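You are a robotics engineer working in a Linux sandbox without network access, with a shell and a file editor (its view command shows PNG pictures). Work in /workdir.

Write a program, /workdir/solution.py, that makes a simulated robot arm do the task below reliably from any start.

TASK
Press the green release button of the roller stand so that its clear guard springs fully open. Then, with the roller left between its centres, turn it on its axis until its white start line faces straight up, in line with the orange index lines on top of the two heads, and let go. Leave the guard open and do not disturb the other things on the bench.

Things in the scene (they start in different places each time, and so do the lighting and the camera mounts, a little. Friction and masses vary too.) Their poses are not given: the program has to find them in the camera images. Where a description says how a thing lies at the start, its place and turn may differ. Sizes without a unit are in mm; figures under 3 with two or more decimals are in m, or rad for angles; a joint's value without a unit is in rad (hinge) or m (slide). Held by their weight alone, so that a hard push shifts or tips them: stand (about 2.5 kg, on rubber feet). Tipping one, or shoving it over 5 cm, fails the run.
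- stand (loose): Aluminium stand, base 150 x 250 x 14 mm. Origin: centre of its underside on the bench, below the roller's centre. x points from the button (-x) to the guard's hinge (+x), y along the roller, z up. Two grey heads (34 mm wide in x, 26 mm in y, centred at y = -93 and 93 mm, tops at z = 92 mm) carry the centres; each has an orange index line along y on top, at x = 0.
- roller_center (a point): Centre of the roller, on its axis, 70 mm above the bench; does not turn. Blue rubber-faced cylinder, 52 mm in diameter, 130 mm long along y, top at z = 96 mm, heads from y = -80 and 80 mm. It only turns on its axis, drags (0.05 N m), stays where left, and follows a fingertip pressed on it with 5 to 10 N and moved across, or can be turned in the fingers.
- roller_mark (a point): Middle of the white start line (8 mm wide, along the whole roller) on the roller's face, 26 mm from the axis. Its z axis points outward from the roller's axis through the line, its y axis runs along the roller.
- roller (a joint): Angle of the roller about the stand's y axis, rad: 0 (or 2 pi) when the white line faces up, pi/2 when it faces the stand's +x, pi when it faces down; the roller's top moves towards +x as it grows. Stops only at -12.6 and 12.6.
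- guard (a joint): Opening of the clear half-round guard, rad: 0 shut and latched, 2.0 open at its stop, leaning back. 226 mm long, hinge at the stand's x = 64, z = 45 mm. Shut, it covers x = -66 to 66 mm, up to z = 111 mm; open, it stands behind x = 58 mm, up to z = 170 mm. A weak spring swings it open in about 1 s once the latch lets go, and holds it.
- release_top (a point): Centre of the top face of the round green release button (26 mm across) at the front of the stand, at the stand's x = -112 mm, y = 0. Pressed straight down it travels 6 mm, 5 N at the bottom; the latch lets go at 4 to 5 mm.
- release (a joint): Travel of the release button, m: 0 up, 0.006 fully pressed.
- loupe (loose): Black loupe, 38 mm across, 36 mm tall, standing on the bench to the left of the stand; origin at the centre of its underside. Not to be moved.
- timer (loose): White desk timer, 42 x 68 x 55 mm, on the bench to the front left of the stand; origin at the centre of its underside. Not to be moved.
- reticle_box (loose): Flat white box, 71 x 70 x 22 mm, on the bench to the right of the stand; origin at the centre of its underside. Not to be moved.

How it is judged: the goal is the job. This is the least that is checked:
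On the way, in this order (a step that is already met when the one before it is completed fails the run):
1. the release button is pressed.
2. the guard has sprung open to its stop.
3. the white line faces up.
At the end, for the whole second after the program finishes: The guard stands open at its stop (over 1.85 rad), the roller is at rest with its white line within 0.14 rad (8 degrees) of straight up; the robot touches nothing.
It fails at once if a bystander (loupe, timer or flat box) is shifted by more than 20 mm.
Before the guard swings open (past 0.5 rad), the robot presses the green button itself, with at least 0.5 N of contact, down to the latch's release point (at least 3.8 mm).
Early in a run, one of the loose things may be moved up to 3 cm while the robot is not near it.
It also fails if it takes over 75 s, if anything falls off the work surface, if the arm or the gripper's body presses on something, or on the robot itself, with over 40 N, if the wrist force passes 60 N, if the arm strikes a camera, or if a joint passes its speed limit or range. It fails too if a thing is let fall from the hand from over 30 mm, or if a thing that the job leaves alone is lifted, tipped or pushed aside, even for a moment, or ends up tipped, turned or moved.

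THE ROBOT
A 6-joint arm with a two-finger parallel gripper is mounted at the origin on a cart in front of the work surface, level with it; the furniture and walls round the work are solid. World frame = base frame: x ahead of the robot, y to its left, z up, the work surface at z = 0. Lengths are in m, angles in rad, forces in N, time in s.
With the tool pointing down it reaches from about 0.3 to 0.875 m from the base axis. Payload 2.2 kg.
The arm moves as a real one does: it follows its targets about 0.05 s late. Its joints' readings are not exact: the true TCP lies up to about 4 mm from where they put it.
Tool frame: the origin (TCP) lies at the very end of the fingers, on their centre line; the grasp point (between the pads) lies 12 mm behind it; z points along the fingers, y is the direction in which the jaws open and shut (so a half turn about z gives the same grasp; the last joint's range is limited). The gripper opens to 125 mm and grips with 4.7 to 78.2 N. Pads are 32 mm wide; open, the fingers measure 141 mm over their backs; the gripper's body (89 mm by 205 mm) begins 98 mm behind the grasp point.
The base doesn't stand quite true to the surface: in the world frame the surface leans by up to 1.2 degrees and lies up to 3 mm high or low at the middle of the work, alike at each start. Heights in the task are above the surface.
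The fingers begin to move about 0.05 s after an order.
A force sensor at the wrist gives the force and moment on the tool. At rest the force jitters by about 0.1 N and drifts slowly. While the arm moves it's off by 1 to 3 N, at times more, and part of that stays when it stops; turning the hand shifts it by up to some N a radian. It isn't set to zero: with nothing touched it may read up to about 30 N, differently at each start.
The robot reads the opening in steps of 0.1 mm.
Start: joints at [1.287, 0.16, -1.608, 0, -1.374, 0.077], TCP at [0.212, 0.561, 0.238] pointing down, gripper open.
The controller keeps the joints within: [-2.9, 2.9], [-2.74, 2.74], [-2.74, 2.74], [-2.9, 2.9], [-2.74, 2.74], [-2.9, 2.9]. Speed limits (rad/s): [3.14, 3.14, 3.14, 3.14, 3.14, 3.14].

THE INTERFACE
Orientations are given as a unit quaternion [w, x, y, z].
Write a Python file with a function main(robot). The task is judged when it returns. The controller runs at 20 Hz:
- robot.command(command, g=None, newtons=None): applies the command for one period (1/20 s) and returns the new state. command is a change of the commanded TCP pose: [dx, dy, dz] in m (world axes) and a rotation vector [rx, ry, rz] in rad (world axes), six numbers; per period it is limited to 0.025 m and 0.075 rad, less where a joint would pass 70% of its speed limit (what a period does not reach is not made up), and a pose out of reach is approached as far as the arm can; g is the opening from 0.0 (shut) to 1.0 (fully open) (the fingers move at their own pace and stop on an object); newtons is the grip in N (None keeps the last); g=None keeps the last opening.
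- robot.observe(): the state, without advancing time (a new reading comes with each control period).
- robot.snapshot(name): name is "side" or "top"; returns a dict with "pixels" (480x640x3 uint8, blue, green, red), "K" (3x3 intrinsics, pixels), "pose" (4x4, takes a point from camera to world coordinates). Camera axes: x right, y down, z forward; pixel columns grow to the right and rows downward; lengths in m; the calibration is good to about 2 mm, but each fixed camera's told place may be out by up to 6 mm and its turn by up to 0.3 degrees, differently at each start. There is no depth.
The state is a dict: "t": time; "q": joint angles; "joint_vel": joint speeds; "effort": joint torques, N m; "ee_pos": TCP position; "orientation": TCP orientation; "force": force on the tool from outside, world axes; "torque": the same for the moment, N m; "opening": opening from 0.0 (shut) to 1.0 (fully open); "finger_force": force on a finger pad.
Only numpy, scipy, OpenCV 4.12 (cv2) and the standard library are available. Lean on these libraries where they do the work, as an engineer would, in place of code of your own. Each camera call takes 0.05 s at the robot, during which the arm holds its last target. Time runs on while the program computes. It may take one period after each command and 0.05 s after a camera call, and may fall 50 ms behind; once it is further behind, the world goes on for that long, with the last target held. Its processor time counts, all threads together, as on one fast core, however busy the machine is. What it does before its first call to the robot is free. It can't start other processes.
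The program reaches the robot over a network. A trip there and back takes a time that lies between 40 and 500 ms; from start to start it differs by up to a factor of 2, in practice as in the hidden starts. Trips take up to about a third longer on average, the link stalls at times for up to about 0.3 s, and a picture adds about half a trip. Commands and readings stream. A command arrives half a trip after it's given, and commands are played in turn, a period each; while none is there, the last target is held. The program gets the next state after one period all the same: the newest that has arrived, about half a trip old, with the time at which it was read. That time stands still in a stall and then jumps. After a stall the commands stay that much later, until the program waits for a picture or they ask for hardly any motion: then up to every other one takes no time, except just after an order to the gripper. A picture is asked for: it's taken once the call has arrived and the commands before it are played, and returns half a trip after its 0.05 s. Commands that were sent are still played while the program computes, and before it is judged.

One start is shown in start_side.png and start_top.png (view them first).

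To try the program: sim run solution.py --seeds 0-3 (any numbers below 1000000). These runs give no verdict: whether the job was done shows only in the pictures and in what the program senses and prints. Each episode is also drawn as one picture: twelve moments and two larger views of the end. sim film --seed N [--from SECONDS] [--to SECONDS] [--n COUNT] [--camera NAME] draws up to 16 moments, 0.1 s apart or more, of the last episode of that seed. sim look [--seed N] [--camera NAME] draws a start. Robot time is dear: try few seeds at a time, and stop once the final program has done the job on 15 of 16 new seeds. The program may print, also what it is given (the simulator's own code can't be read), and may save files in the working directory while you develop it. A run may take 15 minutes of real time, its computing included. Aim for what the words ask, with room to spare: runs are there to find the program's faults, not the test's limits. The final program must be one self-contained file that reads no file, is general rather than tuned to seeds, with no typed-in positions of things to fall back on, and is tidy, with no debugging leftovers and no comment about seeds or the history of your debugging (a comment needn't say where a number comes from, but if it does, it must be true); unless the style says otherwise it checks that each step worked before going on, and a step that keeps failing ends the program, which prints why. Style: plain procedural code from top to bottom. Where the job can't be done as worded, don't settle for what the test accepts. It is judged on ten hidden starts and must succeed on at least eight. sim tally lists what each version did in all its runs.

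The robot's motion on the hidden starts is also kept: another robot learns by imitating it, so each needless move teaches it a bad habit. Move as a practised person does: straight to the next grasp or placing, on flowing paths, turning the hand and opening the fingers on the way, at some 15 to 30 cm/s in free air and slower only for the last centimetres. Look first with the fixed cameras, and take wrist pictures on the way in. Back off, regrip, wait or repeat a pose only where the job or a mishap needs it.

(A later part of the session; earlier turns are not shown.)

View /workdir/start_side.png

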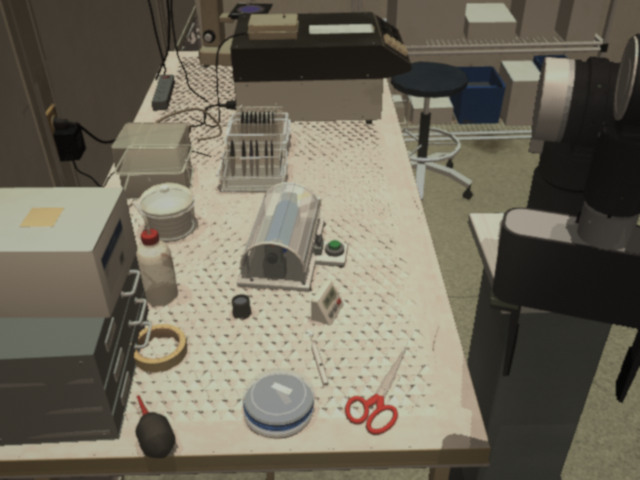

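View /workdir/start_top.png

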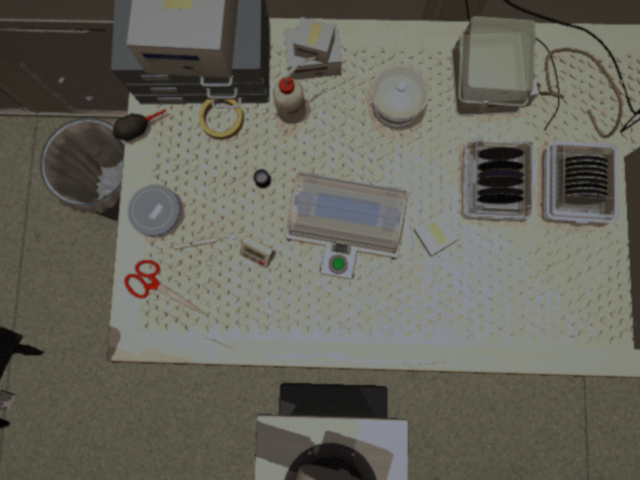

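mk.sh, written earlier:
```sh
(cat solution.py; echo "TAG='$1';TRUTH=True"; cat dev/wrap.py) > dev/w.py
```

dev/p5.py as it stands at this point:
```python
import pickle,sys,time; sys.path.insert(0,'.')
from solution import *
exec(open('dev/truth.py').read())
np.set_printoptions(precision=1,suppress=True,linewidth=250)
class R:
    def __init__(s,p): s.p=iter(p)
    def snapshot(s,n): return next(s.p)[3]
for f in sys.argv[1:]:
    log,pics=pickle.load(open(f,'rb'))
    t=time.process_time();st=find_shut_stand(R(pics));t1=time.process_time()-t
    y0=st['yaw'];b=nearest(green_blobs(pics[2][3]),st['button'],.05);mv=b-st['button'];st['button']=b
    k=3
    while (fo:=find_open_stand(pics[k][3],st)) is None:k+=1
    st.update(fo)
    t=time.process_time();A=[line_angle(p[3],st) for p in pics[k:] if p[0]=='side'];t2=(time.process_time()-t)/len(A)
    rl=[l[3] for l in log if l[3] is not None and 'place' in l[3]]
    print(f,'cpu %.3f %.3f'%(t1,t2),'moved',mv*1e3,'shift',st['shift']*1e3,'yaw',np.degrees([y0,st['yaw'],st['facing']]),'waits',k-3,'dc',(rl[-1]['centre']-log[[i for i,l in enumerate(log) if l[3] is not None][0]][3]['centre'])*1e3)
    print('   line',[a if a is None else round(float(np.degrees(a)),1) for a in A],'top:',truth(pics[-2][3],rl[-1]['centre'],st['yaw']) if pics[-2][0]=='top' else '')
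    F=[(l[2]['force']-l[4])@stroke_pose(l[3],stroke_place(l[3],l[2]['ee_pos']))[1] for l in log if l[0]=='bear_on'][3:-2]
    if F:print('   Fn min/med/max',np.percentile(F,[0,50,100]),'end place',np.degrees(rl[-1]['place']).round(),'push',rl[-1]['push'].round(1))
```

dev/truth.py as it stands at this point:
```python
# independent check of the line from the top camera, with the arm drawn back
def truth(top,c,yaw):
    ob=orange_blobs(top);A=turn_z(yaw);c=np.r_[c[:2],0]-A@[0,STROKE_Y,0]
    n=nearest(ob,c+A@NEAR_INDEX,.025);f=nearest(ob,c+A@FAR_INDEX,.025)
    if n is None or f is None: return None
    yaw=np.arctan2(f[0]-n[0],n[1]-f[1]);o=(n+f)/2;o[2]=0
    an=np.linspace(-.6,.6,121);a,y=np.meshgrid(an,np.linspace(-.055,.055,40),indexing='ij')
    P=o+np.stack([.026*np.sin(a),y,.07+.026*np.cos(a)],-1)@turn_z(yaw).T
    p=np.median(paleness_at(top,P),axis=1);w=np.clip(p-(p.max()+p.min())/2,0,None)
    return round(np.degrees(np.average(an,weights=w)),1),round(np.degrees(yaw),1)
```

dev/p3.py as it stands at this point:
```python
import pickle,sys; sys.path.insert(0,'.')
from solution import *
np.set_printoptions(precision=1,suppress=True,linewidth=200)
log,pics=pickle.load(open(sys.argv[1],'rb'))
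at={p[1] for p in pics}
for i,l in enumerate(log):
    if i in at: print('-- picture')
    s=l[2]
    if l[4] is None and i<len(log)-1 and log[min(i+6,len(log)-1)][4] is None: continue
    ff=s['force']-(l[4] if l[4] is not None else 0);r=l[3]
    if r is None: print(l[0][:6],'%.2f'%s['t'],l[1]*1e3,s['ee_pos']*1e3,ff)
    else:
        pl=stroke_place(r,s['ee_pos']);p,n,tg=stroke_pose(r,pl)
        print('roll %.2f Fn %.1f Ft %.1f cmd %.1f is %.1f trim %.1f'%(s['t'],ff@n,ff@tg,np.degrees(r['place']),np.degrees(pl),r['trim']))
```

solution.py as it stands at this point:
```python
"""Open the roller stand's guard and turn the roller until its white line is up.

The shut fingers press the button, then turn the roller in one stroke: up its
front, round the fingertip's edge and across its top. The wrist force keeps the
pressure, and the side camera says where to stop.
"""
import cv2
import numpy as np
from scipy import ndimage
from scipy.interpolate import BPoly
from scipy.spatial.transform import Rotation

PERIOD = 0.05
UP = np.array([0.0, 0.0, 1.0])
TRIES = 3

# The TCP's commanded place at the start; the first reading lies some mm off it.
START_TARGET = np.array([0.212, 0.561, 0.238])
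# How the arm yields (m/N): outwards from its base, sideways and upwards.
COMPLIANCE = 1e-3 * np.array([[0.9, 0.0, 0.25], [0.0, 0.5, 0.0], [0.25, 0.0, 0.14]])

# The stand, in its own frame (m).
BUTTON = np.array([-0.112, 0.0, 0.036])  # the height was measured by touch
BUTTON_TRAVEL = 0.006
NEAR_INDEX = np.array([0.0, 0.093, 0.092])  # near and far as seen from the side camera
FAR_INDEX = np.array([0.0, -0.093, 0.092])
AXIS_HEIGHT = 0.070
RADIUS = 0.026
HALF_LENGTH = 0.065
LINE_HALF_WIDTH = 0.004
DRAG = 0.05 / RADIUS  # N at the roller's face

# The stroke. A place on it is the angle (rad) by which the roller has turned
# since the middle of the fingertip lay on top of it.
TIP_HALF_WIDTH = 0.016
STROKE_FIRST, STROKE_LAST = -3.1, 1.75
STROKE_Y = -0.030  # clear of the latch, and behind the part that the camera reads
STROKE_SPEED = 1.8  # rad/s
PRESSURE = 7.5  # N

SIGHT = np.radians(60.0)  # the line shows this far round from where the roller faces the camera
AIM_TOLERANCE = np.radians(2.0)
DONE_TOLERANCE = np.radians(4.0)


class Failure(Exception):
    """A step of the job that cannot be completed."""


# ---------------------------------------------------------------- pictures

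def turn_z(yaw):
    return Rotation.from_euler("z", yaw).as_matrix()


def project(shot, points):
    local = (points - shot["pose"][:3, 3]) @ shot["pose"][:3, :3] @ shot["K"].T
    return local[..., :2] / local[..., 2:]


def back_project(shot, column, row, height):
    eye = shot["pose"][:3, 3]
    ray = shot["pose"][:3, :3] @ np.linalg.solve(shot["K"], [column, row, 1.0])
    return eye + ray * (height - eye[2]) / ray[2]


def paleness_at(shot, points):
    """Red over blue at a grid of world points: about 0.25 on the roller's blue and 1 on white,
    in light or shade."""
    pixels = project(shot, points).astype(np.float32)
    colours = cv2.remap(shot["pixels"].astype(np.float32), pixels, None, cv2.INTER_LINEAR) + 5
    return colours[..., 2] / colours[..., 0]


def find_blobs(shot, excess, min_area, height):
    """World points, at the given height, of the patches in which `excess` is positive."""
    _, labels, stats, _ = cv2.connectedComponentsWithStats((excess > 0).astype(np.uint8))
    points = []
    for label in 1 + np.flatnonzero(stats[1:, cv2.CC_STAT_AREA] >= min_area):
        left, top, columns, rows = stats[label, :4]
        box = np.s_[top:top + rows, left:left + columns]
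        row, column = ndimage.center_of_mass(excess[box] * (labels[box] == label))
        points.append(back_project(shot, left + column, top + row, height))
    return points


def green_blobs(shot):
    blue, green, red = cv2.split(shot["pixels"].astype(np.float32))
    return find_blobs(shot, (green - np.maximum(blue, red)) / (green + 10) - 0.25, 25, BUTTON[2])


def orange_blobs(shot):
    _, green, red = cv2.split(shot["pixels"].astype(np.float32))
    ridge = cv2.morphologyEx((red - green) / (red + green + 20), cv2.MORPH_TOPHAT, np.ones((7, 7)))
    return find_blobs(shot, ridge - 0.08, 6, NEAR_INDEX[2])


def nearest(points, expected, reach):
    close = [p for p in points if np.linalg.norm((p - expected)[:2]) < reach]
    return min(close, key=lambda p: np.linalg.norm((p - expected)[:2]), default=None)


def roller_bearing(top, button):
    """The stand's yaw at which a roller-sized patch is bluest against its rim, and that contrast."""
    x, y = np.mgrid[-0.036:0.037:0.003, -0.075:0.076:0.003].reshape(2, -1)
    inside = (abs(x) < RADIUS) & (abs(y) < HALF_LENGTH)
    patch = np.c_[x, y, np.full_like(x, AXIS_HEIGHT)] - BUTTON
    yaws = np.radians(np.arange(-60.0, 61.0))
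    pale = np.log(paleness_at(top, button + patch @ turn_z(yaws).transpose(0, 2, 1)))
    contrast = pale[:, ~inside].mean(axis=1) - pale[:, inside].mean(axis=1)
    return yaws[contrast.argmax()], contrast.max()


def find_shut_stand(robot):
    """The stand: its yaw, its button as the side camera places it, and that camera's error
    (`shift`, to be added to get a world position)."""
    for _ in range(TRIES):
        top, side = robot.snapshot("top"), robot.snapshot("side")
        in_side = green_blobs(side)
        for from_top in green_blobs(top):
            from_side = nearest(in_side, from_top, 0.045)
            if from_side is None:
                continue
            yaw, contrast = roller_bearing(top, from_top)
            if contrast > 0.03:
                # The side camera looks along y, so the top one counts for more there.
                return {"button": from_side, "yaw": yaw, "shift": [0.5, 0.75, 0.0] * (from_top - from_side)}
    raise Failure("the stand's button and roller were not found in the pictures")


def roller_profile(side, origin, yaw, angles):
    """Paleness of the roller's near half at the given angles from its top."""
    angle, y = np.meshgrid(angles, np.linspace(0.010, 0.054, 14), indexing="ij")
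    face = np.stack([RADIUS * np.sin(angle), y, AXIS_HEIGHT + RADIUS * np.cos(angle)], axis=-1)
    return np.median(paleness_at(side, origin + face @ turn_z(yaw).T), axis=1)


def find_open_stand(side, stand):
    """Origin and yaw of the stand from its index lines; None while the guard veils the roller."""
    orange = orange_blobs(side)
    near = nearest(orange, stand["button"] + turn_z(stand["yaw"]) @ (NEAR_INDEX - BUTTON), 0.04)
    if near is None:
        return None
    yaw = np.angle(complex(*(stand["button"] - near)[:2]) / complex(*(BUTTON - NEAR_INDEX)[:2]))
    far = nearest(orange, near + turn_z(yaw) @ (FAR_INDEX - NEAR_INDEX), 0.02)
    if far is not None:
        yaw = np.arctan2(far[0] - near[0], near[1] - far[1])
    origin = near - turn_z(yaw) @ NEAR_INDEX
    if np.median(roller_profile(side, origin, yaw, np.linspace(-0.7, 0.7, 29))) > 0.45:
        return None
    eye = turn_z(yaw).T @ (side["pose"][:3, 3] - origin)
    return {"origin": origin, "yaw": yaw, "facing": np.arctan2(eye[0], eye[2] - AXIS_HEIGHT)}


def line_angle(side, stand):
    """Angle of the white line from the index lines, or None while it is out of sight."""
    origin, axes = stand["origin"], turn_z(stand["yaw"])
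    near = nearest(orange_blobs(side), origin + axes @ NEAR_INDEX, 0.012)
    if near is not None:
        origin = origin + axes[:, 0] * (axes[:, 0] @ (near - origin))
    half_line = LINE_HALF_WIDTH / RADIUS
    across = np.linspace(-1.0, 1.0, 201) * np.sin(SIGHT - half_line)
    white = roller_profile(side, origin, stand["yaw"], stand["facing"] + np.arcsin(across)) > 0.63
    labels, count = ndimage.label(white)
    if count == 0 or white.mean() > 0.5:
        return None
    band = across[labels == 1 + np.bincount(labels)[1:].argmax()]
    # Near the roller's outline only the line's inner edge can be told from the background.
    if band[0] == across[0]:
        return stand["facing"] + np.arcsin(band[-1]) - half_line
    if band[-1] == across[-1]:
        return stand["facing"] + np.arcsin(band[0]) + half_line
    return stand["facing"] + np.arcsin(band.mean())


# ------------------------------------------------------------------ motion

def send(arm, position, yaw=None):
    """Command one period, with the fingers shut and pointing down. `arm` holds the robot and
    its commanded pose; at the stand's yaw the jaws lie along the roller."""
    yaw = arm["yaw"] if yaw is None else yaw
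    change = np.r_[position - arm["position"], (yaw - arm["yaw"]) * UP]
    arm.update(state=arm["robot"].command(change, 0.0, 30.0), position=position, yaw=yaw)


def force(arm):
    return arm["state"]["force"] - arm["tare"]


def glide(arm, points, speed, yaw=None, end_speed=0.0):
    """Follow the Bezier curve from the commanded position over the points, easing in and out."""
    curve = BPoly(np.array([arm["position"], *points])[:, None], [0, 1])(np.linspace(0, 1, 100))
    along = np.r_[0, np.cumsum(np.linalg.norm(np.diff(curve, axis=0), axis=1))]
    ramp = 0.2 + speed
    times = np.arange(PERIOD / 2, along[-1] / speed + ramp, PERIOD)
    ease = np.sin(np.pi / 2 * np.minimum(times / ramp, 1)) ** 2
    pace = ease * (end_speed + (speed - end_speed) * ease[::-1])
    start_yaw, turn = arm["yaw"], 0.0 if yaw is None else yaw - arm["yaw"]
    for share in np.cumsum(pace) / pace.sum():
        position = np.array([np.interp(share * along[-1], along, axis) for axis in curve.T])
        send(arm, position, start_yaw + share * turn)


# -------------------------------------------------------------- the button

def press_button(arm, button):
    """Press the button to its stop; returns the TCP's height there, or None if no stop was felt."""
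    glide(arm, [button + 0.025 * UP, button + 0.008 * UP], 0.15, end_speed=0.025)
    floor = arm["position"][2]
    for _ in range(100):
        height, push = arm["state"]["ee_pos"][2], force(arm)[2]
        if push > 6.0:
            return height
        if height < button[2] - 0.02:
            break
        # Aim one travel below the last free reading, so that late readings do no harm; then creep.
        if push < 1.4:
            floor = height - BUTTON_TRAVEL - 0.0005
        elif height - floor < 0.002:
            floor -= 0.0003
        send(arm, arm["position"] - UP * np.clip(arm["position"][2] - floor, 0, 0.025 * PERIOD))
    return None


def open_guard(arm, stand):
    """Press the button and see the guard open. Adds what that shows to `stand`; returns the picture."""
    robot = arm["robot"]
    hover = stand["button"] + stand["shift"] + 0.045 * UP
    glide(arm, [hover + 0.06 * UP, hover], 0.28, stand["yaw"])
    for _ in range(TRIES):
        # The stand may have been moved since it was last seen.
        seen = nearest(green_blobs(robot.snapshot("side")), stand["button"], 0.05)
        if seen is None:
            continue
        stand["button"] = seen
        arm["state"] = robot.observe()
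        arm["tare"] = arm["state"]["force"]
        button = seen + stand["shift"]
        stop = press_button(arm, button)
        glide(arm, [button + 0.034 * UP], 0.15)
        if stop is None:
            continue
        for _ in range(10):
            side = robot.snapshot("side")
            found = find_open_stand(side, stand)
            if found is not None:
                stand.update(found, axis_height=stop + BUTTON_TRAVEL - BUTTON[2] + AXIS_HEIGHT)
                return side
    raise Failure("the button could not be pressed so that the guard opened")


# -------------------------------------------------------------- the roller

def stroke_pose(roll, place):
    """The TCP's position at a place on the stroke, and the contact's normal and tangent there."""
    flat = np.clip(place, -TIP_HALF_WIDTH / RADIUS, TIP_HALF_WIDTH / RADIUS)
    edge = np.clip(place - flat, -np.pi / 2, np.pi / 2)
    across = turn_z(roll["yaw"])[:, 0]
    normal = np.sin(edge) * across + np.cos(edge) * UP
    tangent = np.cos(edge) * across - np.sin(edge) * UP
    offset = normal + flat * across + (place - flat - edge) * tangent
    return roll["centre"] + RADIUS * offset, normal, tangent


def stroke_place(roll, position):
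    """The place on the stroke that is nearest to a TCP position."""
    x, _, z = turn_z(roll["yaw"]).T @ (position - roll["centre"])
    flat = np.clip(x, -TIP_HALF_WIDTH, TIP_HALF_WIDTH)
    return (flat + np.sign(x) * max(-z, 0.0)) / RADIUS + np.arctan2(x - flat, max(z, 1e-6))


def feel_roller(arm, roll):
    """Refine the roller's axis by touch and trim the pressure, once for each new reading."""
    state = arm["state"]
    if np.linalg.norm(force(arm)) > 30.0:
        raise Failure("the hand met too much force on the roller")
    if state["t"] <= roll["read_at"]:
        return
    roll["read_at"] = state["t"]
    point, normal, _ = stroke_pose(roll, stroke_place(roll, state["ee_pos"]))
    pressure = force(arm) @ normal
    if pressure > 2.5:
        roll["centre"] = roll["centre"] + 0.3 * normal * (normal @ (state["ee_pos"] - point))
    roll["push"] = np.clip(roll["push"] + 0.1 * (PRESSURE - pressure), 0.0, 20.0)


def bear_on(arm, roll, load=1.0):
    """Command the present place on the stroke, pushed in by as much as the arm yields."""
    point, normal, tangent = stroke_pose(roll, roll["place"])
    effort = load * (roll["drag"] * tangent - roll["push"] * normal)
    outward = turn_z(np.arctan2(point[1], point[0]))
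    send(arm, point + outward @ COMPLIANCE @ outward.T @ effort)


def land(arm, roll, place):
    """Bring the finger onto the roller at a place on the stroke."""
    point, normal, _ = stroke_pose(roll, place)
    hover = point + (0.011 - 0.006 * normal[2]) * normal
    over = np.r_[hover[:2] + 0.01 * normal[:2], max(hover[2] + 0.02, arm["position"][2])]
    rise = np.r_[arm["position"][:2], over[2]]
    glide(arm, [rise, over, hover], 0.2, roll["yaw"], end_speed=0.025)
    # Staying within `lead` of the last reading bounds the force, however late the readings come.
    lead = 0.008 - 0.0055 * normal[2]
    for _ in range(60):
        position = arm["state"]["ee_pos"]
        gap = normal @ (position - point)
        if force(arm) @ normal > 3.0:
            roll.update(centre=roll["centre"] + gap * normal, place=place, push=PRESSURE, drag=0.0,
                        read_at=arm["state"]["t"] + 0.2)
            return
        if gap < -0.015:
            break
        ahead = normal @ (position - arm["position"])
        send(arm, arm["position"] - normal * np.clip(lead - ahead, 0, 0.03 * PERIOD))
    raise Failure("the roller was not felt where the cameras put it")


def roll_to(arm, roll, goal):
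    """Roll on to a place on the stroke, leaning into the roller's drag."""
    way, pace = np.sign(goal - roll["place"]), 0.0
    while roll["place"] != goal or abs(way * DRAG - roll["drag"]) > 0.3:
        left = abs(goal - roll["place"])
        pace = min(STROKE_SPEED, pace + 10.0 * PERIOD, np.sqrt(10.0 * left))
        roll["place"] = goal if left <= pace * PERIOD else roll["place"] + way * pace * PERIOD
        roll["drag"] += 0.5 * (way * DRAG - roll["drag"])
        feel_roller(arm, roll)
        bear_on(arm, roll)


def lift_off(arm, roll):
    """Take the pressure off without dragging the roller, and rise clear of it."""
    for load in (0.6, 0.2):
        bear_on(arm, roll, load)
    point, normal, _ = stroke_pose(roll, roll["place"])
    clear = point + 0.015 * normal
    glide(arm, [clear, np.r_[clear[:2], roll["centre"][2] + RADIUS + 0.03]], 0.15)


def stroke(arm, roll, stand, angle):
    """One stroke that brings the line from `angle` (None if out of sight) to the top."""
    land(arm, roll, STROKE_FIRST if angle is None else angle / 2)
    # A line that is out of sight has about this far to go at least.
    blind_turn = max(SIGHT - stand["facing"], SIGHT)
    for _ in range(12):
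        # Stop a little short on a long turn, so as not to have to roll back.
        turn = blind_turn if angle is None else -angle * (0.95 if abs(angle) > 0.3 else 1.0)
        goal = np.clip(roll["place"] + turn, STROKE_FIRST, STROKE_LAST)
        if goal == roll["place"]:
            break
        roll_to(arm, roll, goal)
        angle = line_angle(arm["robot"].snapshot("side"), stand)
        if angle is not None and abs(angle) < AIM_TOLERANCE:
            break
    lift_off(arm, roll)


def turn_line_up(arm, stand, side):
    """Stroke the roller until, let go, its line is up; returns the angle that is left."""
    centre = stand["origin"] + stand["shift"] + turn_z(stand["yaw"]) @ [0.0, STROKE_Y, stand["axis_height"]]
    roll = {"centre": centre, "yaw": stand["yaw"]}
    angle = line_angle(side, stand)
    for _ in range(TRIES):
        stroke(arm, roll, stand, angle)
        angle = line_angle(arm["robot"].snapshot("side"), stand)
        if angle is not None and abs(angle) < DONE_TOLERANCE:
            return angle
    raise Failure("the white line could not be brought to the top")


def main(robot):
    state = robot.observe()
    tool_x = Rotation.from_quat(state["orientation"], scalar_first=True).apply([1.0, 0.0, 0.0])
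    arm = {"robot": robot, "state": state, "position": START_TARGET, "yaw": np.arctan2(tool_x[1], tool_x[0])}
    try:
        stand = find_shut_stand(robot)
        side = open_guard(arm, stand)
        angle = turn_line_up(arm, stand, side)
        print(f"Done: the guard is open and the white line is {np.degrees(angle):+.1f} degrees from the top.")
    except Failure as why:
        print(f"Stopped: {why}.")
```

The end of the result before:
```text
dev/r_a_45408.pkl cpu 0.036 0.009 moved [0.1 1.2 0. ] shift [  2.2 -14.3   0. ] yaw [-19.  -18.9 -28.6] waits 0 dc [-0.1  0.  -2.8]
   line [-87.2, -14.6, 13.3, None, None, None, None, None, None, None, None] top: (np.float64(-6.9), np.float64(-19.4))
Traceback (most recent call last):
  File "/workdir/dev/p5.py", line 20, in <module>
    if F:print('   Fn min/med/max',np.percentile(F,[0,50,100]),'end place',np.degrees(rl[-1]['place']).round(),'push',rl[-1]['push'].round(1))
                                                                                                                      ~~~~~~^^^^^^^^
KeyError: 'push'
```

```bash
cd /workdir; sed -i "s/rl\[-1\]\['push'\].round(1)/rl[-1].get('push')/" dev/p5.py
sed -i 's/    return round(np.degrees(np.average/    if p.max()<.7: return "no line"\n    return round(np.degrees(np.average/' dev/truth.py
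sed -i 's/np.arcsin(across)) > 0.63/np.arcsin(across)) > 0.72/' solution.py
python3 dev/p5.py dev/r_a_*; sh dev/mk.sh b; sim run dev/w.py --seeds 1,2,4,5; python3 dev/p5.py dev/r_b_*
```

```text
dev/r_a_45408.pkl cpu 0.035 0.010 moved [0.1 1.2 0. ] shift [  2.2 -14.3   0. ] yaw [-19.  -18.9 -28.6] waits 0 dc [-0.1  0.  -2.8]
   line [None, -14.6, 14.9, None, None, None, None, None, None, None, None] top: no line
   Fn min/med/max [3.6 7.  9.8] end place 92.0 push None
dev/r_a_58518.pkl cpu 0.033 0.010 moved [0.4 2.5 0. ] shift [0.8 0.1 0. ] yaw [3.  3.1 2.9] waits 0 dc [ 3.   0.2 -1.4]
   line [None, None, None, None, None, -48.0, -28.0, -9.2, -8.8] top: (np.float64(-9.0), np.float64(3.7))
   Fn min/med/max [2.4 6.5 8.2] end place 66.0 push None
seed 1: ran (13.45 s)
  peaks (forces smoothed over 0.04 s; joint_speed as a share of its limit): {'wrist_N': 11.29, 'joint_speed': 0.21}
  printed:
    Done: the guard is open and the white line is +1.8 degrees from the top.
    /workdir/dev/r_b_43142.pkl t 10.5
seed 2: ran (18.0 s)
  peaks (forces smoothed over 0.04 s; joint_speed as a share of its limit): {'wrist_N': 26.93, 'joint_speed': 0.23}
  printed:
    Done: the guard is open and the white line is -1.4 degrees from the top.
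    /workdir/dev/r_b_6048.pkl t 15.1583
seed 4: ran (12.26 s)
  peaks (forces smoothed over 0.04 s; joint_speed as a share of its limit): {'wrist_N': 9.87, 'joint_speed': 0.23}
  printed:
    Done: the guard is open and the white line is +0.6 degrees from the top.
    /workdir/dev/r_b_65021.pkl t 9.35
seed 5: ran (17.71 s)
  peaks (forces smoothed over 0.04 s; joint_speed as a share of its limit): {'wrist_N': 12.99, 'joint_speed': 0.23}
  printed:
    Done: the guard is open and the white line is -0.8 degrees from the top.
    /workdir/dev/r_b_9406.pkl t 14.7333
seed 1 drawn, picture: /workdir/pics/film_13_1.png
seed 2 drawn, picture: /workdir/pics/film_13_2.png
seed 4 drawn, picture: /workdir/pics/film_13_4.png
seed 5 drawn, picture: /workdir/pics/film_13_5.png
4 run
dev/r_b_43142.pkl cpu 0.041 0.011 moved [0.  0.9 0. ] shift [-1.7  2.2  0. ] yaw [ -9.   -8.7 -15.9] waits 0 dc [ 1.6 -0.2  0.5]
   line [None, None, -4.0, -2.6, -0.5, 1.8, 1.8] top: (np.float64(2.4), np.float64(-8.7))
   Fn min/med/max [3.  7.  9.2] end place -19.0 push 10.764779189275782
dev/r_b_6048.pkl cpu 0.036 0.011 moved [ 0.2 -0.7  0. ] shift [ -2.3 -16.5   0. ] yaw [-16.  -15.9 -24.6] waits 22 dc [ 0.   0.  -1.3]
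   line [-64.9, -5.0, -3.6, -1.4, -1.4, -1.4] top: (np.float64(-0.9), np.float64(-16.3))
   Fn min/med/max [1.5 6.1 9.3] end place 38.0 push 9.727366554512997
dev/r_b_65021.pkl cpu 0.020 0.007 moved [-0.2  2.2  0. ] shift [-4.  -6.9  0. ] yaw [-16.  -16.2 -28. ] waits 0 dc [0.  0.  0.9]
   line [-63.2, -8.4, 0.4, 0.6, 0.1] top: (np.float64(1.1), np.float64(-16.9))
   Fn min/med/max [7.2 8.6 9.6] end place 37.0 push 5.500674759009465
dev/r_b_9406.pkl cpu 0.032 0.010 moved [0.1 1.6 0. ] shift [-1.2 -4.   0. ] yaw [ 7.   7.9 11.1] waits 0 dc [1.  0.1 0.2]
   line [None, None, None, -35.1, -4.7, -4.2, -2.6, -0.8, 5.8, -1.7, -0.8, -2.1] top: (np.float64(-2.0), np.float64(7.9))
   Fn min/med/max [ 2.6  6.9 10.9] end place -3.0 push 7.5
```

```bash
cd /workdir; sed -i "s/r\['trim'\]/r['push']/; s/if r is None:/if r is None or 'place' not in r:/; s/trim %/push %/" dev/p3.py; python3 dev/p3.py dev/r_b_9406.pkl | awk 'NR>38' | head -190; python3 dev/p3.py dev/r_b_6048.pkl | awk 'NR>48' | head -50
cat > dev/p6.py <<'E'
import pickle,sys; sys.path.insert(0,'.')
from solution import *
log,pics=pickle.load(open(sys.argv[1],'rb'))
L=[]
for k in map(int,sys.argv[2:]):
    s=pics[k][3];u,v=project(s,pics[3][2]['ee_pos']+[.08,0,0]).astype(int)
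    im=cv2.resize(s['pixels'][v-60:v+70,u-70:u+60],None,fx=4,fy=4,interpolation=cv2.INTER_CUBIC)
    for p in orange_blobs(s): cv2.circle(im,tuple(((project(s,p)-[u-70,v-60]+.5)*4).astype(int)),10,(0,255,255),1)
    L.append(im)
cv2.imwrite('dev/S.png',np.hstack(L))
E
python3 dev/p6.py dev/r_b_6048.pkl 3 8 25
```

View /workdir/dev/S.png

```text
press_ 4.92 [422.2 -50.2  29.1] [422.2 -49.9  30.8] [-1.1 -0.2  5. ]
press_ 4.97 [422.2 -50.2  28.8] [422.2 -49.9  30.7] [-1.5  0.1  8. ]
glide 5.02 [422.2 -50.2  28.9] [422.2 -49.9  30.6] [-1.6  0.3  9.2]
glide 5.08 [422.2 -50.2  29.8] [422.2 -49.9  30.6] [-2.4  0.6 11.6]
glide 5.12 [422.2 -50.2  32.1] [422.2 -49.9  30.6] [-2.7  0.6 12.9]
glide 5.17 [422.2 -50.2  36.2] [422.2 -49.9  30.6] [-2.6  0.6 12.9]
glide 5.22 [422.2 -50.2  42.1] [422.2 -49.9  30.6] [-1.2  0.1  8.9]
glide 5.28 [422.2 -50.2  49.4] [422.1 -49.9  31.9] [ 2.4 -0.3  1.8]
glide 5.32 [422.2 -50.2  56.6] [422.  -49.8  35. ] [3.9 0.  0.4]
glide 5.38 [422.2 -50.2  62.5] [419.1 -49.8  41.4] [-0.9  0.1 -1.6]
glide 5.42 [422.2 -50.2  66.7] [417.9 -49.7  47.3] [-1.  -0.2 -1.3]
glide 5.47 [422.2 -50.2  69. ] [419.7 -49.7  56.7] [ 0.4 -0.1 -0. ]
glide 5.52 [422.2 -50.2  69.9] [421.3 -49.8  62.6] [ 0.3 -0.1  1.3]
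glide 5.58 [422.2 -50.2  70. ] [422.4 -49.8  68.1] [ 0.9 -0.3  1.3]
-- picture
glide 5.82 [422.3 -50.2  70. ] [421.6 -49.8  70.2] [ 0.6 -0.7  0.4]
glide 5.86 [422.9 -50.6  70. ] [421.4 -49.8  70.1] [ 0.3 -0.6  0.5]
glide 5.92 [424.6 -51.6  69.9] [421.  -49.7  69.8] [-0.2 -0.3 -0.3]
glide 5.96 [427.7 -53.3  69.8] [421.2 -49.7  69.8] [-0.6 -0.2 -0. ]
glide 6.01 [432.3 -55.9  69.5] [422.4 -49.7  70. ] [-0.4  0.3 -0.1]
glide 6.06 [438.4 -59.2  68.9] [424.4 -50.5  70.2] [-0.1  0.  -0.1]
glide 6.11 [445.5 -63.1  67.8] [427.3 -52.2  70.2] [-1.2  0.8 -0.3]
glide 6.16 [453.2 -67.1  66.3] [432.5 -55.1  69.9] [-0.7  0.3  0.2]
glide 6.21 [460.8 -70.8  64.1] [439.4 -58.8  69.3] [-0.5 -0.2  0.2]
glide 6.26 [467.9 -74.1  61.4] [447.1 -62.8  68.2] [-0.3  0.1  0.2]
glide 6.31 [473.8 -76.6  58.2] [455.1 -67.1  66.4] [-0.5 -0.3 -0.3]
glide 6.36 [478.2 -78.1  54.8] [462.9 -71.   63.9] [ 1.  -0.7 -0.1]
glide 6.41 [481.1 -78.8  51.8] [470.  -74.4  60.8] [ 1.3 -1.2  0.2]
glide 6.47 [482.7 -79.1  49.5] [476.4 -77.2  56.6] [ 1.6 -1.5 -0.5]
glide 6.52 [483.6 -79.1  48. ] [479.9 -78.4  52.9] [ 1.6 -1.  -0.6]
glide 6.56 [484.1 -79.   46.9] [481.4 -78.8  50.2] [ 1.2 -1.5 -0.8]
land 6.61 [485.6 -78.8  46.9] [481.9 -78.7  47.8] [ 0.5 -0.2 -1.3]
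land 6.66 [487.  -78.6  46.9] [482.2 -78.7  46.5] [ 0.6 -0.3 -0.5]
land 6.72 [488.5 -78.4  46.9] [482.8 -78.8  46.2] [-0.7 -0.7 -0.3]
land 6.77 [490.  -78.2  46.9] [484.6 -78.8  46.7] [-0.8 -0.7 -0.6]
land 6.82 [491.5 -78.   46.9] [487.2 -78.8  47.6] [ 0.1 -0.4  0.1]
land 6.87 [493.  -77.8  46.9] [489.4 -78.5  48.1] [ 0.3  0.2 -0.3]
land 6.91 [494.5 -77.6  46.9] [490.8 -78.3  48.1] [ 0.3 -0.2 -0.2]
land 6.96 [496.  -77.4  46.9] [492.2 -78.   47.9] [ 0.2 -0.2 -0.3]
land 7.01 [497.4 -77.2  46.9] [493.6 -77.7  47.7] [ 0.1 -0.1 -0.2]
land 7.06 [498.9 -77.   46.9] [493.8 -77.7  47.5] [-4.  -1.6  2.2]
roll 7.11 Fn 6.2 Ft 1.8 cmd -176.2 is -177.5 push 7.5
roll 7.16 Fn 8.2 Ft 2.1 cmd -173.3 is -178.7 push 7.5
roll 7.22 Fn 8.2 Ft -2.3 cmd -169.0 is -179.0 push 7.5
roll 7.26 Fn 8.8 Ft -2.8 cmd -163.9 is -177.2 push 7.5
roll 7.31 Fn 9.3 Ft -1.9 cmd -158.7 is -173.7 push 7.5
roll 7.37 Fn 7.4 Ft -3.1 cmd -153.6 is -169.7 push 7.3
roll 7.42 Fn 8.5 Ft -2.1 cmd -148.4 is -164.4 push 7.3
roll 7.47 Fn 7.8 Ft -2.1 cmd -143.2 is -158.7 push 7.2
roll 7.51 Fn 7.5 Ft -2.2 cmd -138.1 is -154.4 push 7.2
roll 7.56 Fn 7.6 Ft -1.9 cmd -132.9 is -149.0 push 7.2
roll 7.61 Fn 7.3 Ft -2.2 cmd -128.2 is -143.8 push 7.2
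roll 7.66 Fn 7.2 Ft -2.1 cmd -124.3 is -138.6 push 7.2
roll 7.72 Fn 7.0 Ft -1.8 cmd -121.2 is -132.5 push 7.2
roll 7.76 Fn 6.8 Ft -1.4 cmd -119.0 is -128.3 push 7.3
roll 7.81 Fn 6.9 Ft -1.0 cmd -117.6 is -124.3 push 7.4
-- picture
roll 8.04 Fn 7.0 Ft -1.0 cmd -116.2 is -117.9 push 7.4
roll 8.09 Fn 6.8 Ft -1.1 cmd -113.3 is -117.8 push 7.5
roll 8.15 Fn 6.5 Ft -2.1 cmd -109.0 is -117.7 push 7.5
roll 8.20 Fn 6.4 Ft -2.8 cmd -103.9 is -116.6 push 7.6
roll 8.24 Fn 6.2 Ft -3.0 cmd -98.7 is -114.1 push 7.7
roll 8.30 Fn 6.7 Ft -2.1 cmd -93.6 is -108.5 push 7.9
roll 8.34 Fn 7.2 Ft -2.7 cmd -88.4 is -103.6 push 8.0
roll 8.40 Fn 6.9 Ft -2.3 cmd -83.2 is -96.3 push 8.0
roll 8.45 Fn 6.8 Ft -1.9 cmd -78.1 is -90.6 push 8.1
roll 8.50 Fn 6.6 Ft -2.3 cmd -72.9 is -84.9 push 8.1
roll 8.55 Fn 5.3 Ft -2.2 cmd -68.2 is -78.2 push 8.2
roll 8.59 Fn 5.0 Ft -1.8 cmd -64.3 is -72.2 push 8.4
roll 8.64 Fn 4.2 Ft -1.4 cmd -61.2 is -65.5 push 8.7
roll 8.70 Fn 3.5 Ft -1.2 cmd -59.0 is -59.4 push 9.0
roll 8.74 Fn 3.3 Ft -1.2 cmd -57.6 is -55.9 push 9.4
-- picture
roll 8.96 Fn 3.8 Ft -1.7 cmd -56.2 is -50.9 push 9.8
roll 9.01 Fn 3.6 Ft -1.5 cmd -53.3 is -50.8 push 10.2
roll 9.07 Fn 3.4 Ft -1.7 cmd -49.0 is -50.9 push 10.6
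roll 9.11 Fn 3.7 Ft -2.1 cmd -43.9 is -50.7 push 11.0
roll 9.16 Fn 3.9 Ft -2.5 cmd -38.7 is -49.3 push 11.4
roll 9.22 Fn 3.5 Ft -2.3 cmd -33.6 is -45.1 push 11.8
roll 9.26 Fn 8.1 Ft -3.3 cmd -28.4 is -41.7 push 12.2
roll 9.31 Fn 7.5 Ft -2.1 cmd -23.2 is -36.1 push 12.1
roll 9.36 Fn 8.6 Ft -2.9 cmd -18.1 is -32.0 push 12.1
roll 9.42 Fn 8.0 Ft -2.0 cmd -12.9 is -24.9 push 12.0
roll 9.46 Fn 7.6 Ft -2.2 cmd -8.2 is -20.1 push 11.9
roll 9.51 Fn 7.5 Ft -2.5 cmd -4.3 is -15.2 push 11.9
roll 9.57 Fn 7.4 Ft -2.1 cmd -1.2 is -9.4 push 11.9
roll 9.61 Fn 7.8 Ft -1.9 cmd 1.0 is -5.7 push 11.9
roll 9.67 Fn 7.4 Ft -1.7 cmd 2.4 is -1.5 push 11.9
-- picture
roll 9.89 Fn 6.5 Ft -1.8 cmd 3.8 is 3.5 push 11.9
roll 9.95 Fn 6.6 Ft -1.5 cmd 6.7 is 3.5 push 12.0
roll 9.99 Fn 6.3 Ft -2.0 cmd 11.0 is 3.5 push 12.1
roll 10.04 Fn 6.7 Ft -3.0 cmd 16.1 is 4.1 push 12.2
roll 10.09 Fn 6.3 Ft -2.8 cmd 21.3 is 7.1 push 12.3
roll 10.14 Fn 6.4 Ft -2.3 cmd 25.8 is 11.8 push 12.4
roll 10.20 Fn 6.7 Ft -2.2 cmd 29.6 is 18.3 push 12.5
roll 10.25 Fn 6.6 Ft -2.0 cmd 32.6 is 23.7 push 12.6
roll 10.30 Fn 5.7 Ft -1.5 cmd 34.7 is 28.5 push 12.7
roll 10.34 Fn 6.0 Ft -1.2 cmd 35.7 is 31.6 push 12.9
-- picture
roll 10.57 Fn 4.7 Ft -0.7 cmd 37.2 is 35.3 push 13.0
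roll 10.62 Fn 4.2 Ft -0.4 cmd 39.3 is 35.2 push 13.3
roll 10.68 Fn 4.3 Ft -0.6 cmd 40.4 is 35.2 push 13.6
-- picture
roll 10.89 Fn 7.6 Ft -0.8 cmd 41.8 is 35.7 push 14.0
roll 10.93 Fn 7.6 Ft -0.7 cmd 43.8 is 35.7 push 14.0
roll 10.98 Fn 7.8 Ft -0.7 cmd 44.6 is 35.7 push 13.9
-- picture
roll 11.21 Fn 8.6 Ft -0.4 cmd 46.1 is 38.0 push 13.9
roll 11.26 Fn 8.7 Ft -0.5 cmd 47.2 is 38.0 push 13.8
-- picture
roll 11.47 Fn 8.8 Ft -0.6 cmd 47.2 is 40.3 push 13.8
roll 11.52 Fn 8.9 Ft -0.4 cmd 47.2 is 40.3 push 13.8
glide 11.57 [557.9 -68.6  95.1] [555.7 -68.3  95.5] [-1.4 -1.7  6.6]
glide 11.62 [558.1 -68.5  96. ] [556.9 -68.2  95.5] [-0.4 -1.   3.7]
glide 11.67 [558.6 -68.5  98.1] [557.7 -68.1  95.4] [ 0.1 -0.6  2.9]
glide 11.72 [559.5 -68.4 101.9] [557.7 -68.   95.4] [-0.2 -1.1  1.6]
glide 11.77 [560.4 -68.3 107.3] [557.5 -67.9  95.8] [ 0.4 -0.5 -0.4]
glide 11.82 [561.2 -68.3 113.5] [556.5 -67.5  97.7] [-0.8 -0.4 -1.5]
glide 11.88 [561.6 -68.2 119. ] [556.7 -67.4 102. ] [-0.5 -1.2 -1.4]
glide 11.92 [561.8 -68.2 122.9] [558.3 -67.4 107.6] [ 0.2 -1.  -0.7]
glide 11.97 [561.8 -68.2 125.1] [560.9 -67.4 115.4] [ 0.1 -0.3  0.8]
glide 12.02 [561.8 -68.2 125.9] [563.  -67.4 122.3] [ 0.8 -0.7  1.9]
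glide 12.07 [561.8 -68.2 126. ] [564.  -67.4 127.2] [0.8 0.3 1.4]
-- picture
glide 12.29 [561.8 -68.2 126. ] [562.9 -67.5 127.9] [ 0.5 -0.2  0.5]
glide 12.34 [561.  -68.3 126. ] [562.7 -67.6 127.9] [ 0.1 -0.3  0.3]
glide 12.39 [559.2 -68.6 125.8] [562.3 -67.6 127.4] [ 0.3 -0.5 -0.2]
glide 12.43 [555.9 -69.  125.1] [562.  -67.6 127.2] [ 0.6 -0.4  0. ]
glide 12.49 [551.3 -69.7 123.4] [560.5 -67.6 126.4] [ 1.8 -0.2  0.4]
glide 12.53 [546.3 -70.4 120.1] [557.7 -67.6 125.6] [ 1.1 -0.7 -0.1]
glide 12.59 [542.3 -70.9 115.3] [553.2 -67.8 124.3] [1.2 0.1 0.4]
glide 12.64 [540.2 -71.2 110.4] [548.5 -68.6 122.3] [ 0.7 -0.9  0.6]
glide 12.69 [539.3 -71.4 106.5] [543.7 -69.4 118.8] [-0.6 -0.4  1. ]
glide 12.74 [539.  -71.4 103.8] [539.8 -69.9 113.6] [-0.7  0.1  0.1]
glide 12.79 [538.9 -71.4 102.2] [537.3 -70.3 108.2] [-0.5 -0.6 -0.9]
glide 12.83 [538.9 -71.4 101. ] [536.5 -70.5 105. ] [-0.7 -0.3 -1.4]
roll 12.88 Fn -0.9 Ft -0.1 cmd 47.2 is -0.5 push 13.8
roll 12.93 Fn -0.4 Ft 0.4 cmd 47.2 is 1.5 push 13.8
roll 12.99 Fn -0.3 Ft 0.2 cmd 47.2 is 2.2 push 13.8
roll 13.03 Fn -0.2 Ft -0.5 cmd 47.2 is 1.7 push 13.8
roll 13.08 Fn 0.4 Ft 0.4 cmd 47.2 is 3.4 push 13.8
roll 13.14 Fn 0.1 Ft 0.5 cmd 47.2 is 4.8 push 13.8
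roll 13.19 Fn -0.5 Ft 0.1 cmd 47.2 is 4.0 push 13.8
roll 13.24 Fn -0.3 Ft -0.1 cmd 47.2 is 3.0 push 13.8
roll 13.29 Fn 0.1 Ft 0.0 cmd 47.2 is 3.4 push 13.8
roll 13.34 Fn 0.3 Ft 0.4 cmd 47.2 is 3.9 push 13.8
roll 13.38 Fn -0.0 Ft 0.1 cmd 47.2 is 3.6 push 13.8
roll 13.44 Fn 2.0 Ft 0.6 cmd 47.2 is 3.0 push 13.8
roll 13.48 Fn 1.3 Ft -0.2 cmd 47.2 is 3.2 push 13.8
roll 13.54 Fn 5.4 Ft -1.0 cmd 47.2 is 3.2 push 13.8
roll 13.59 Fn 9.0 Ft -2.0 cmd 1.5 is 3.2 push 7.5
roll 13.64 Fn 10.8 Ft -1.9 cmd -1.0 is 3.6 push 7.5
roll 13.68 Fn 10.9 Ft 0.3 cmd -2.7 is 3.7 push 7.5
roll 13.74 Fn 2.6 Ft 2.8 cmd -2.9 is 1.1 push 7.5
-- picture
roll 13.96 Fn 5.7 Ft 1.8 cmd -2.9 is -6.1 push 7.5
roll 14.01 Fn 6.1 Ft 1.8 cmd -2.9 is -6.1 push 7.5
glide 14.07 [535.6 -71.7  96.6] [534.8 -71.4  96.8] [ 0.9 -0.4  5.5]
glide 14.11 [535.6 -71.7  97.4] [534.8 -71.4  96.7] [-0.8  0.2  6.1]
glide 14.16 [535.7 -71.7  99.6] [534.9 -71.4  96.7] [-1.3  0.4  6.5]
glide 14.22 [535.8 -71.7 103.3] [534.9 -71.4  96.8] [-0.5 -0.3  3.9]
glide 14.27 [536.  -71.8 108.7] [534.8 -71.4  97.1] [ 2.2 -0.6 -0.5]
glide 14.32 [536.1 -71.8 114.7] [532.7 -71.2  98.6] [-0.3 -0.4 -1.8]
glide 14.37 [536.2 -71.8 120. ] [531.9 -71.1 102.8] [-0.7 -0.4 -2.2]
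glide 14.41 [536.2 -71.8 123.8] [533.  -71.3 108.4] [ 0.4 -0.4 -0.8]
glide 14.46 [536.3 -71.8 125.9] [535.1 -71.4 116.2] [ 0.6 -0.5  0.4]
glide 14.51 [536.3 -71.8 126.7] [537.1 -71.5 123. ] [ 0.7 -0.1  1.4]
glide 14.57 [536.3 -71.8 126.8] [538.2 -71.5 127.8] [ 0.9 -0.4  1.6]
glide 6.47 [442.  -52.   63.6] [442. -52.  70.] [-0.6  0.1  0.9]
glide 6.53 [441.9 -51.8  58.9] [443.2 -52.   68.4] [ 0.1 -0.4  0.8]
glide 6.58 [441.9 -51.7  54.1] [444.6 -52.1  65.3] [ 1.2 -0.3  0.9]
glide 6.62 [441.9 -51.7  50. ] [444.2 -52.   60.1] [ 0.4 -0.7  0.7]
glide 6.67 [441.9 -51.7  47.1] [442.4 -52.   54. ] [-0.2 -0.3 -1.1]
glide 6.72 [441.9 -51.7  45.3] [440.6 -52.   48.8] [ 0.   0.6 -1.6]
glide 6.78 [441.9 -51.7  44. ] [439.9 -52.   45.6] [-0.3  0.2 -1.3]
press_ 6.83 [441.9 -51.7  42.8] [440.2 -52.   44.1] [ 0.  -0.1 -0.3]
press_ 6.88 [441.9 -51.7  41.5] [441.2 -52.   43.5] [ 0.1 -0.4  0.7]
press_ 6.92 [441.9 -51.7  40.3] [442.1 -51.8  43. ] [0.5 0.1 0.7]
press_ 6.97 [441.9 -51.7  39. ] [442.4 -51.7  42.1] [-0.  -0.3  0.3]
press_ 7.03 [441.9 -51.7  37.8] [442.3 -51.6  40.8] [0.2 0.3 0.1]
press_ 7.08 [441.9 -51.7  36.5] [442.1 -51.5  39.5] [ 0.1  0.  -0. ]
press_ 7.12 [441.9 -51.7  35.3] [441.9 -51.5  38.1] [ 0.3 -0.   0.2]
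press_ 7.17 [441.9 -51.7  34. ] [441.9 -51.4  36.8] [0.2 0.2 0.4]
press_ 7.22 [441.9 -51.7  32.8] [441.9 -51.4  35.8] [-0.8  0.   2.8]
press_ 7.28 [441.9 -51.7  31.5] [441.9 -51.4  34.6] [-0.8 -0.6  4. ]
press_ 7.33 [441.9 -51.7  30.3] [441.9 -51.5  33.4] [-1.2 -0.3  4. ]
press_ 7.38 [441.9 -51.7  30.3] [441.8 -51.5  32.4] [-3.2  1.2 14.1]
glide 7.42 [441.9 -51.7  30.4] [441.8 -51.4  32.4] [-4.6  1.2 17.9]
glide 7.47 [441.9 -51.7  31.3] [441.8 -51.4  32.3] [-4.5  0.9 16.6]
glide 7.53 [441.9 -51.7  33.5] [441.8 -51.4  32.3] [-4.1  1.  16.8]
glide 7.58 [441.9 -51.7  37.5] [441.8 -51.4  32.5] [-1.8  0.2  9.2]
glide 7.62 [441.9 -51.7  43.2] [441.5 -51.4  33.1] [ 2.9 -0.5 -1.8]
glide 7.67 [441.9 -51.7  50.2] [438.8 -51.2  36. ] [ 0.  -0.6 -1.9]
glide 7.72 [441.9 -51.7  57.1] [437.6 -51.1  41.6] [-1.1 -0.4 -2.6]
glide 7.78 [441.9 -51.7  62.8] [438.8 -51.2  49.7] [-1.   0.4 -1. ]
glide 7.83 [441.9 -51.7  66.8] [441.2 -51.2  58.2] [-0.3 -0.6  1.5]
glide 7.88 [441.9 -51.7  69. ] [442.8 -51.2  65. ] [ 0.  -0.7  1.8]
glide 7.92 [441.9 -51.7  69.9] [443.4 -51.2  69.3] [ 0.  -0.1  1.8]
glide 7.97 [441.9 -51.7  70. ] [443.3 -51.2  71. ] [ 0.2 -0.2  1.5]
-- picture
glide 9.28 [441.9 -51.6  69.9] [441.6 -51.2  70.4] [-0.   0.   0.2]
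glide 9.32 [441.9 -51.4  69.2] [441.5 -51.2  70.3] [-0.1 -0.   0.2]
glide 9.38 [441.9 -51.   67.2] [441.5 -51.2  70.3] [-0.4  0.   0.5]
glide 9.43 [442.  -50.3  63.7] [441.6 -51.1  69.8] [-1.  -0.2  1.3]
glide 9.47 [442.  -49.7  59. ] [442.8 -50.7  68.2] [0.1 0.  1.6]
glide 9.52 [442.  -49.3  54.2] [443.8 -50.1  65.6] [-0.  -0.3  1.7]
glide 9.57 [442.  -49.1  50. ] [443.5 -49.3  59.6] [ 0.6 -0.3  0.7]
glide 9.62 [442.  -49.1  47.1] [442.  -48.9  53.7] [-0.6 -0.2  0.1]
glide 9.68 [442.  -49.1  45.3] [440.5 -48.7  48.6] [-0.5  0.4 -0.6]
glide 9.72 [442.  -49.1  44. ] [439.8 -48.7  45.4] [-0.5 -0.3 -0.9]
press_ 9.78 [442.  -49.1  42.8] [440.2 -48.7  43.9] [-0.6 -0.1 -0.4]
press_ 9.82 [442.  -49.1  41.5] [441.2 -48.7  43.4] [-0.2 -0.1  0.2]
press_ 9.87 [442.  -49.1  40.3] [442.  -48.7  43. ] [-0.2  0.3  0.6]
press_ 9.93 [442.  -49.1  39. ] [442.5 -48.7  42. ] [-0.4 -0.2  0.6]
press_ 9.97 [442.  -49.1  37.8] [442.4 -48.7  41. ] [-0.4 -0.2  0.9]
press_ 10.03 [442.  -49.1  36.5] [442.2 -48.7  39.4] [-0.6  0.7  0.8]
press_ 10.07 [442.  -49.1  35.3] [442.  -48.7  38.3] [-0.5 -0.1  0.7]
press_ 10.12 [442.  -49.1  34. ] [442.  -48.7  36.8] [-0.2 -0.2  0.5]
```

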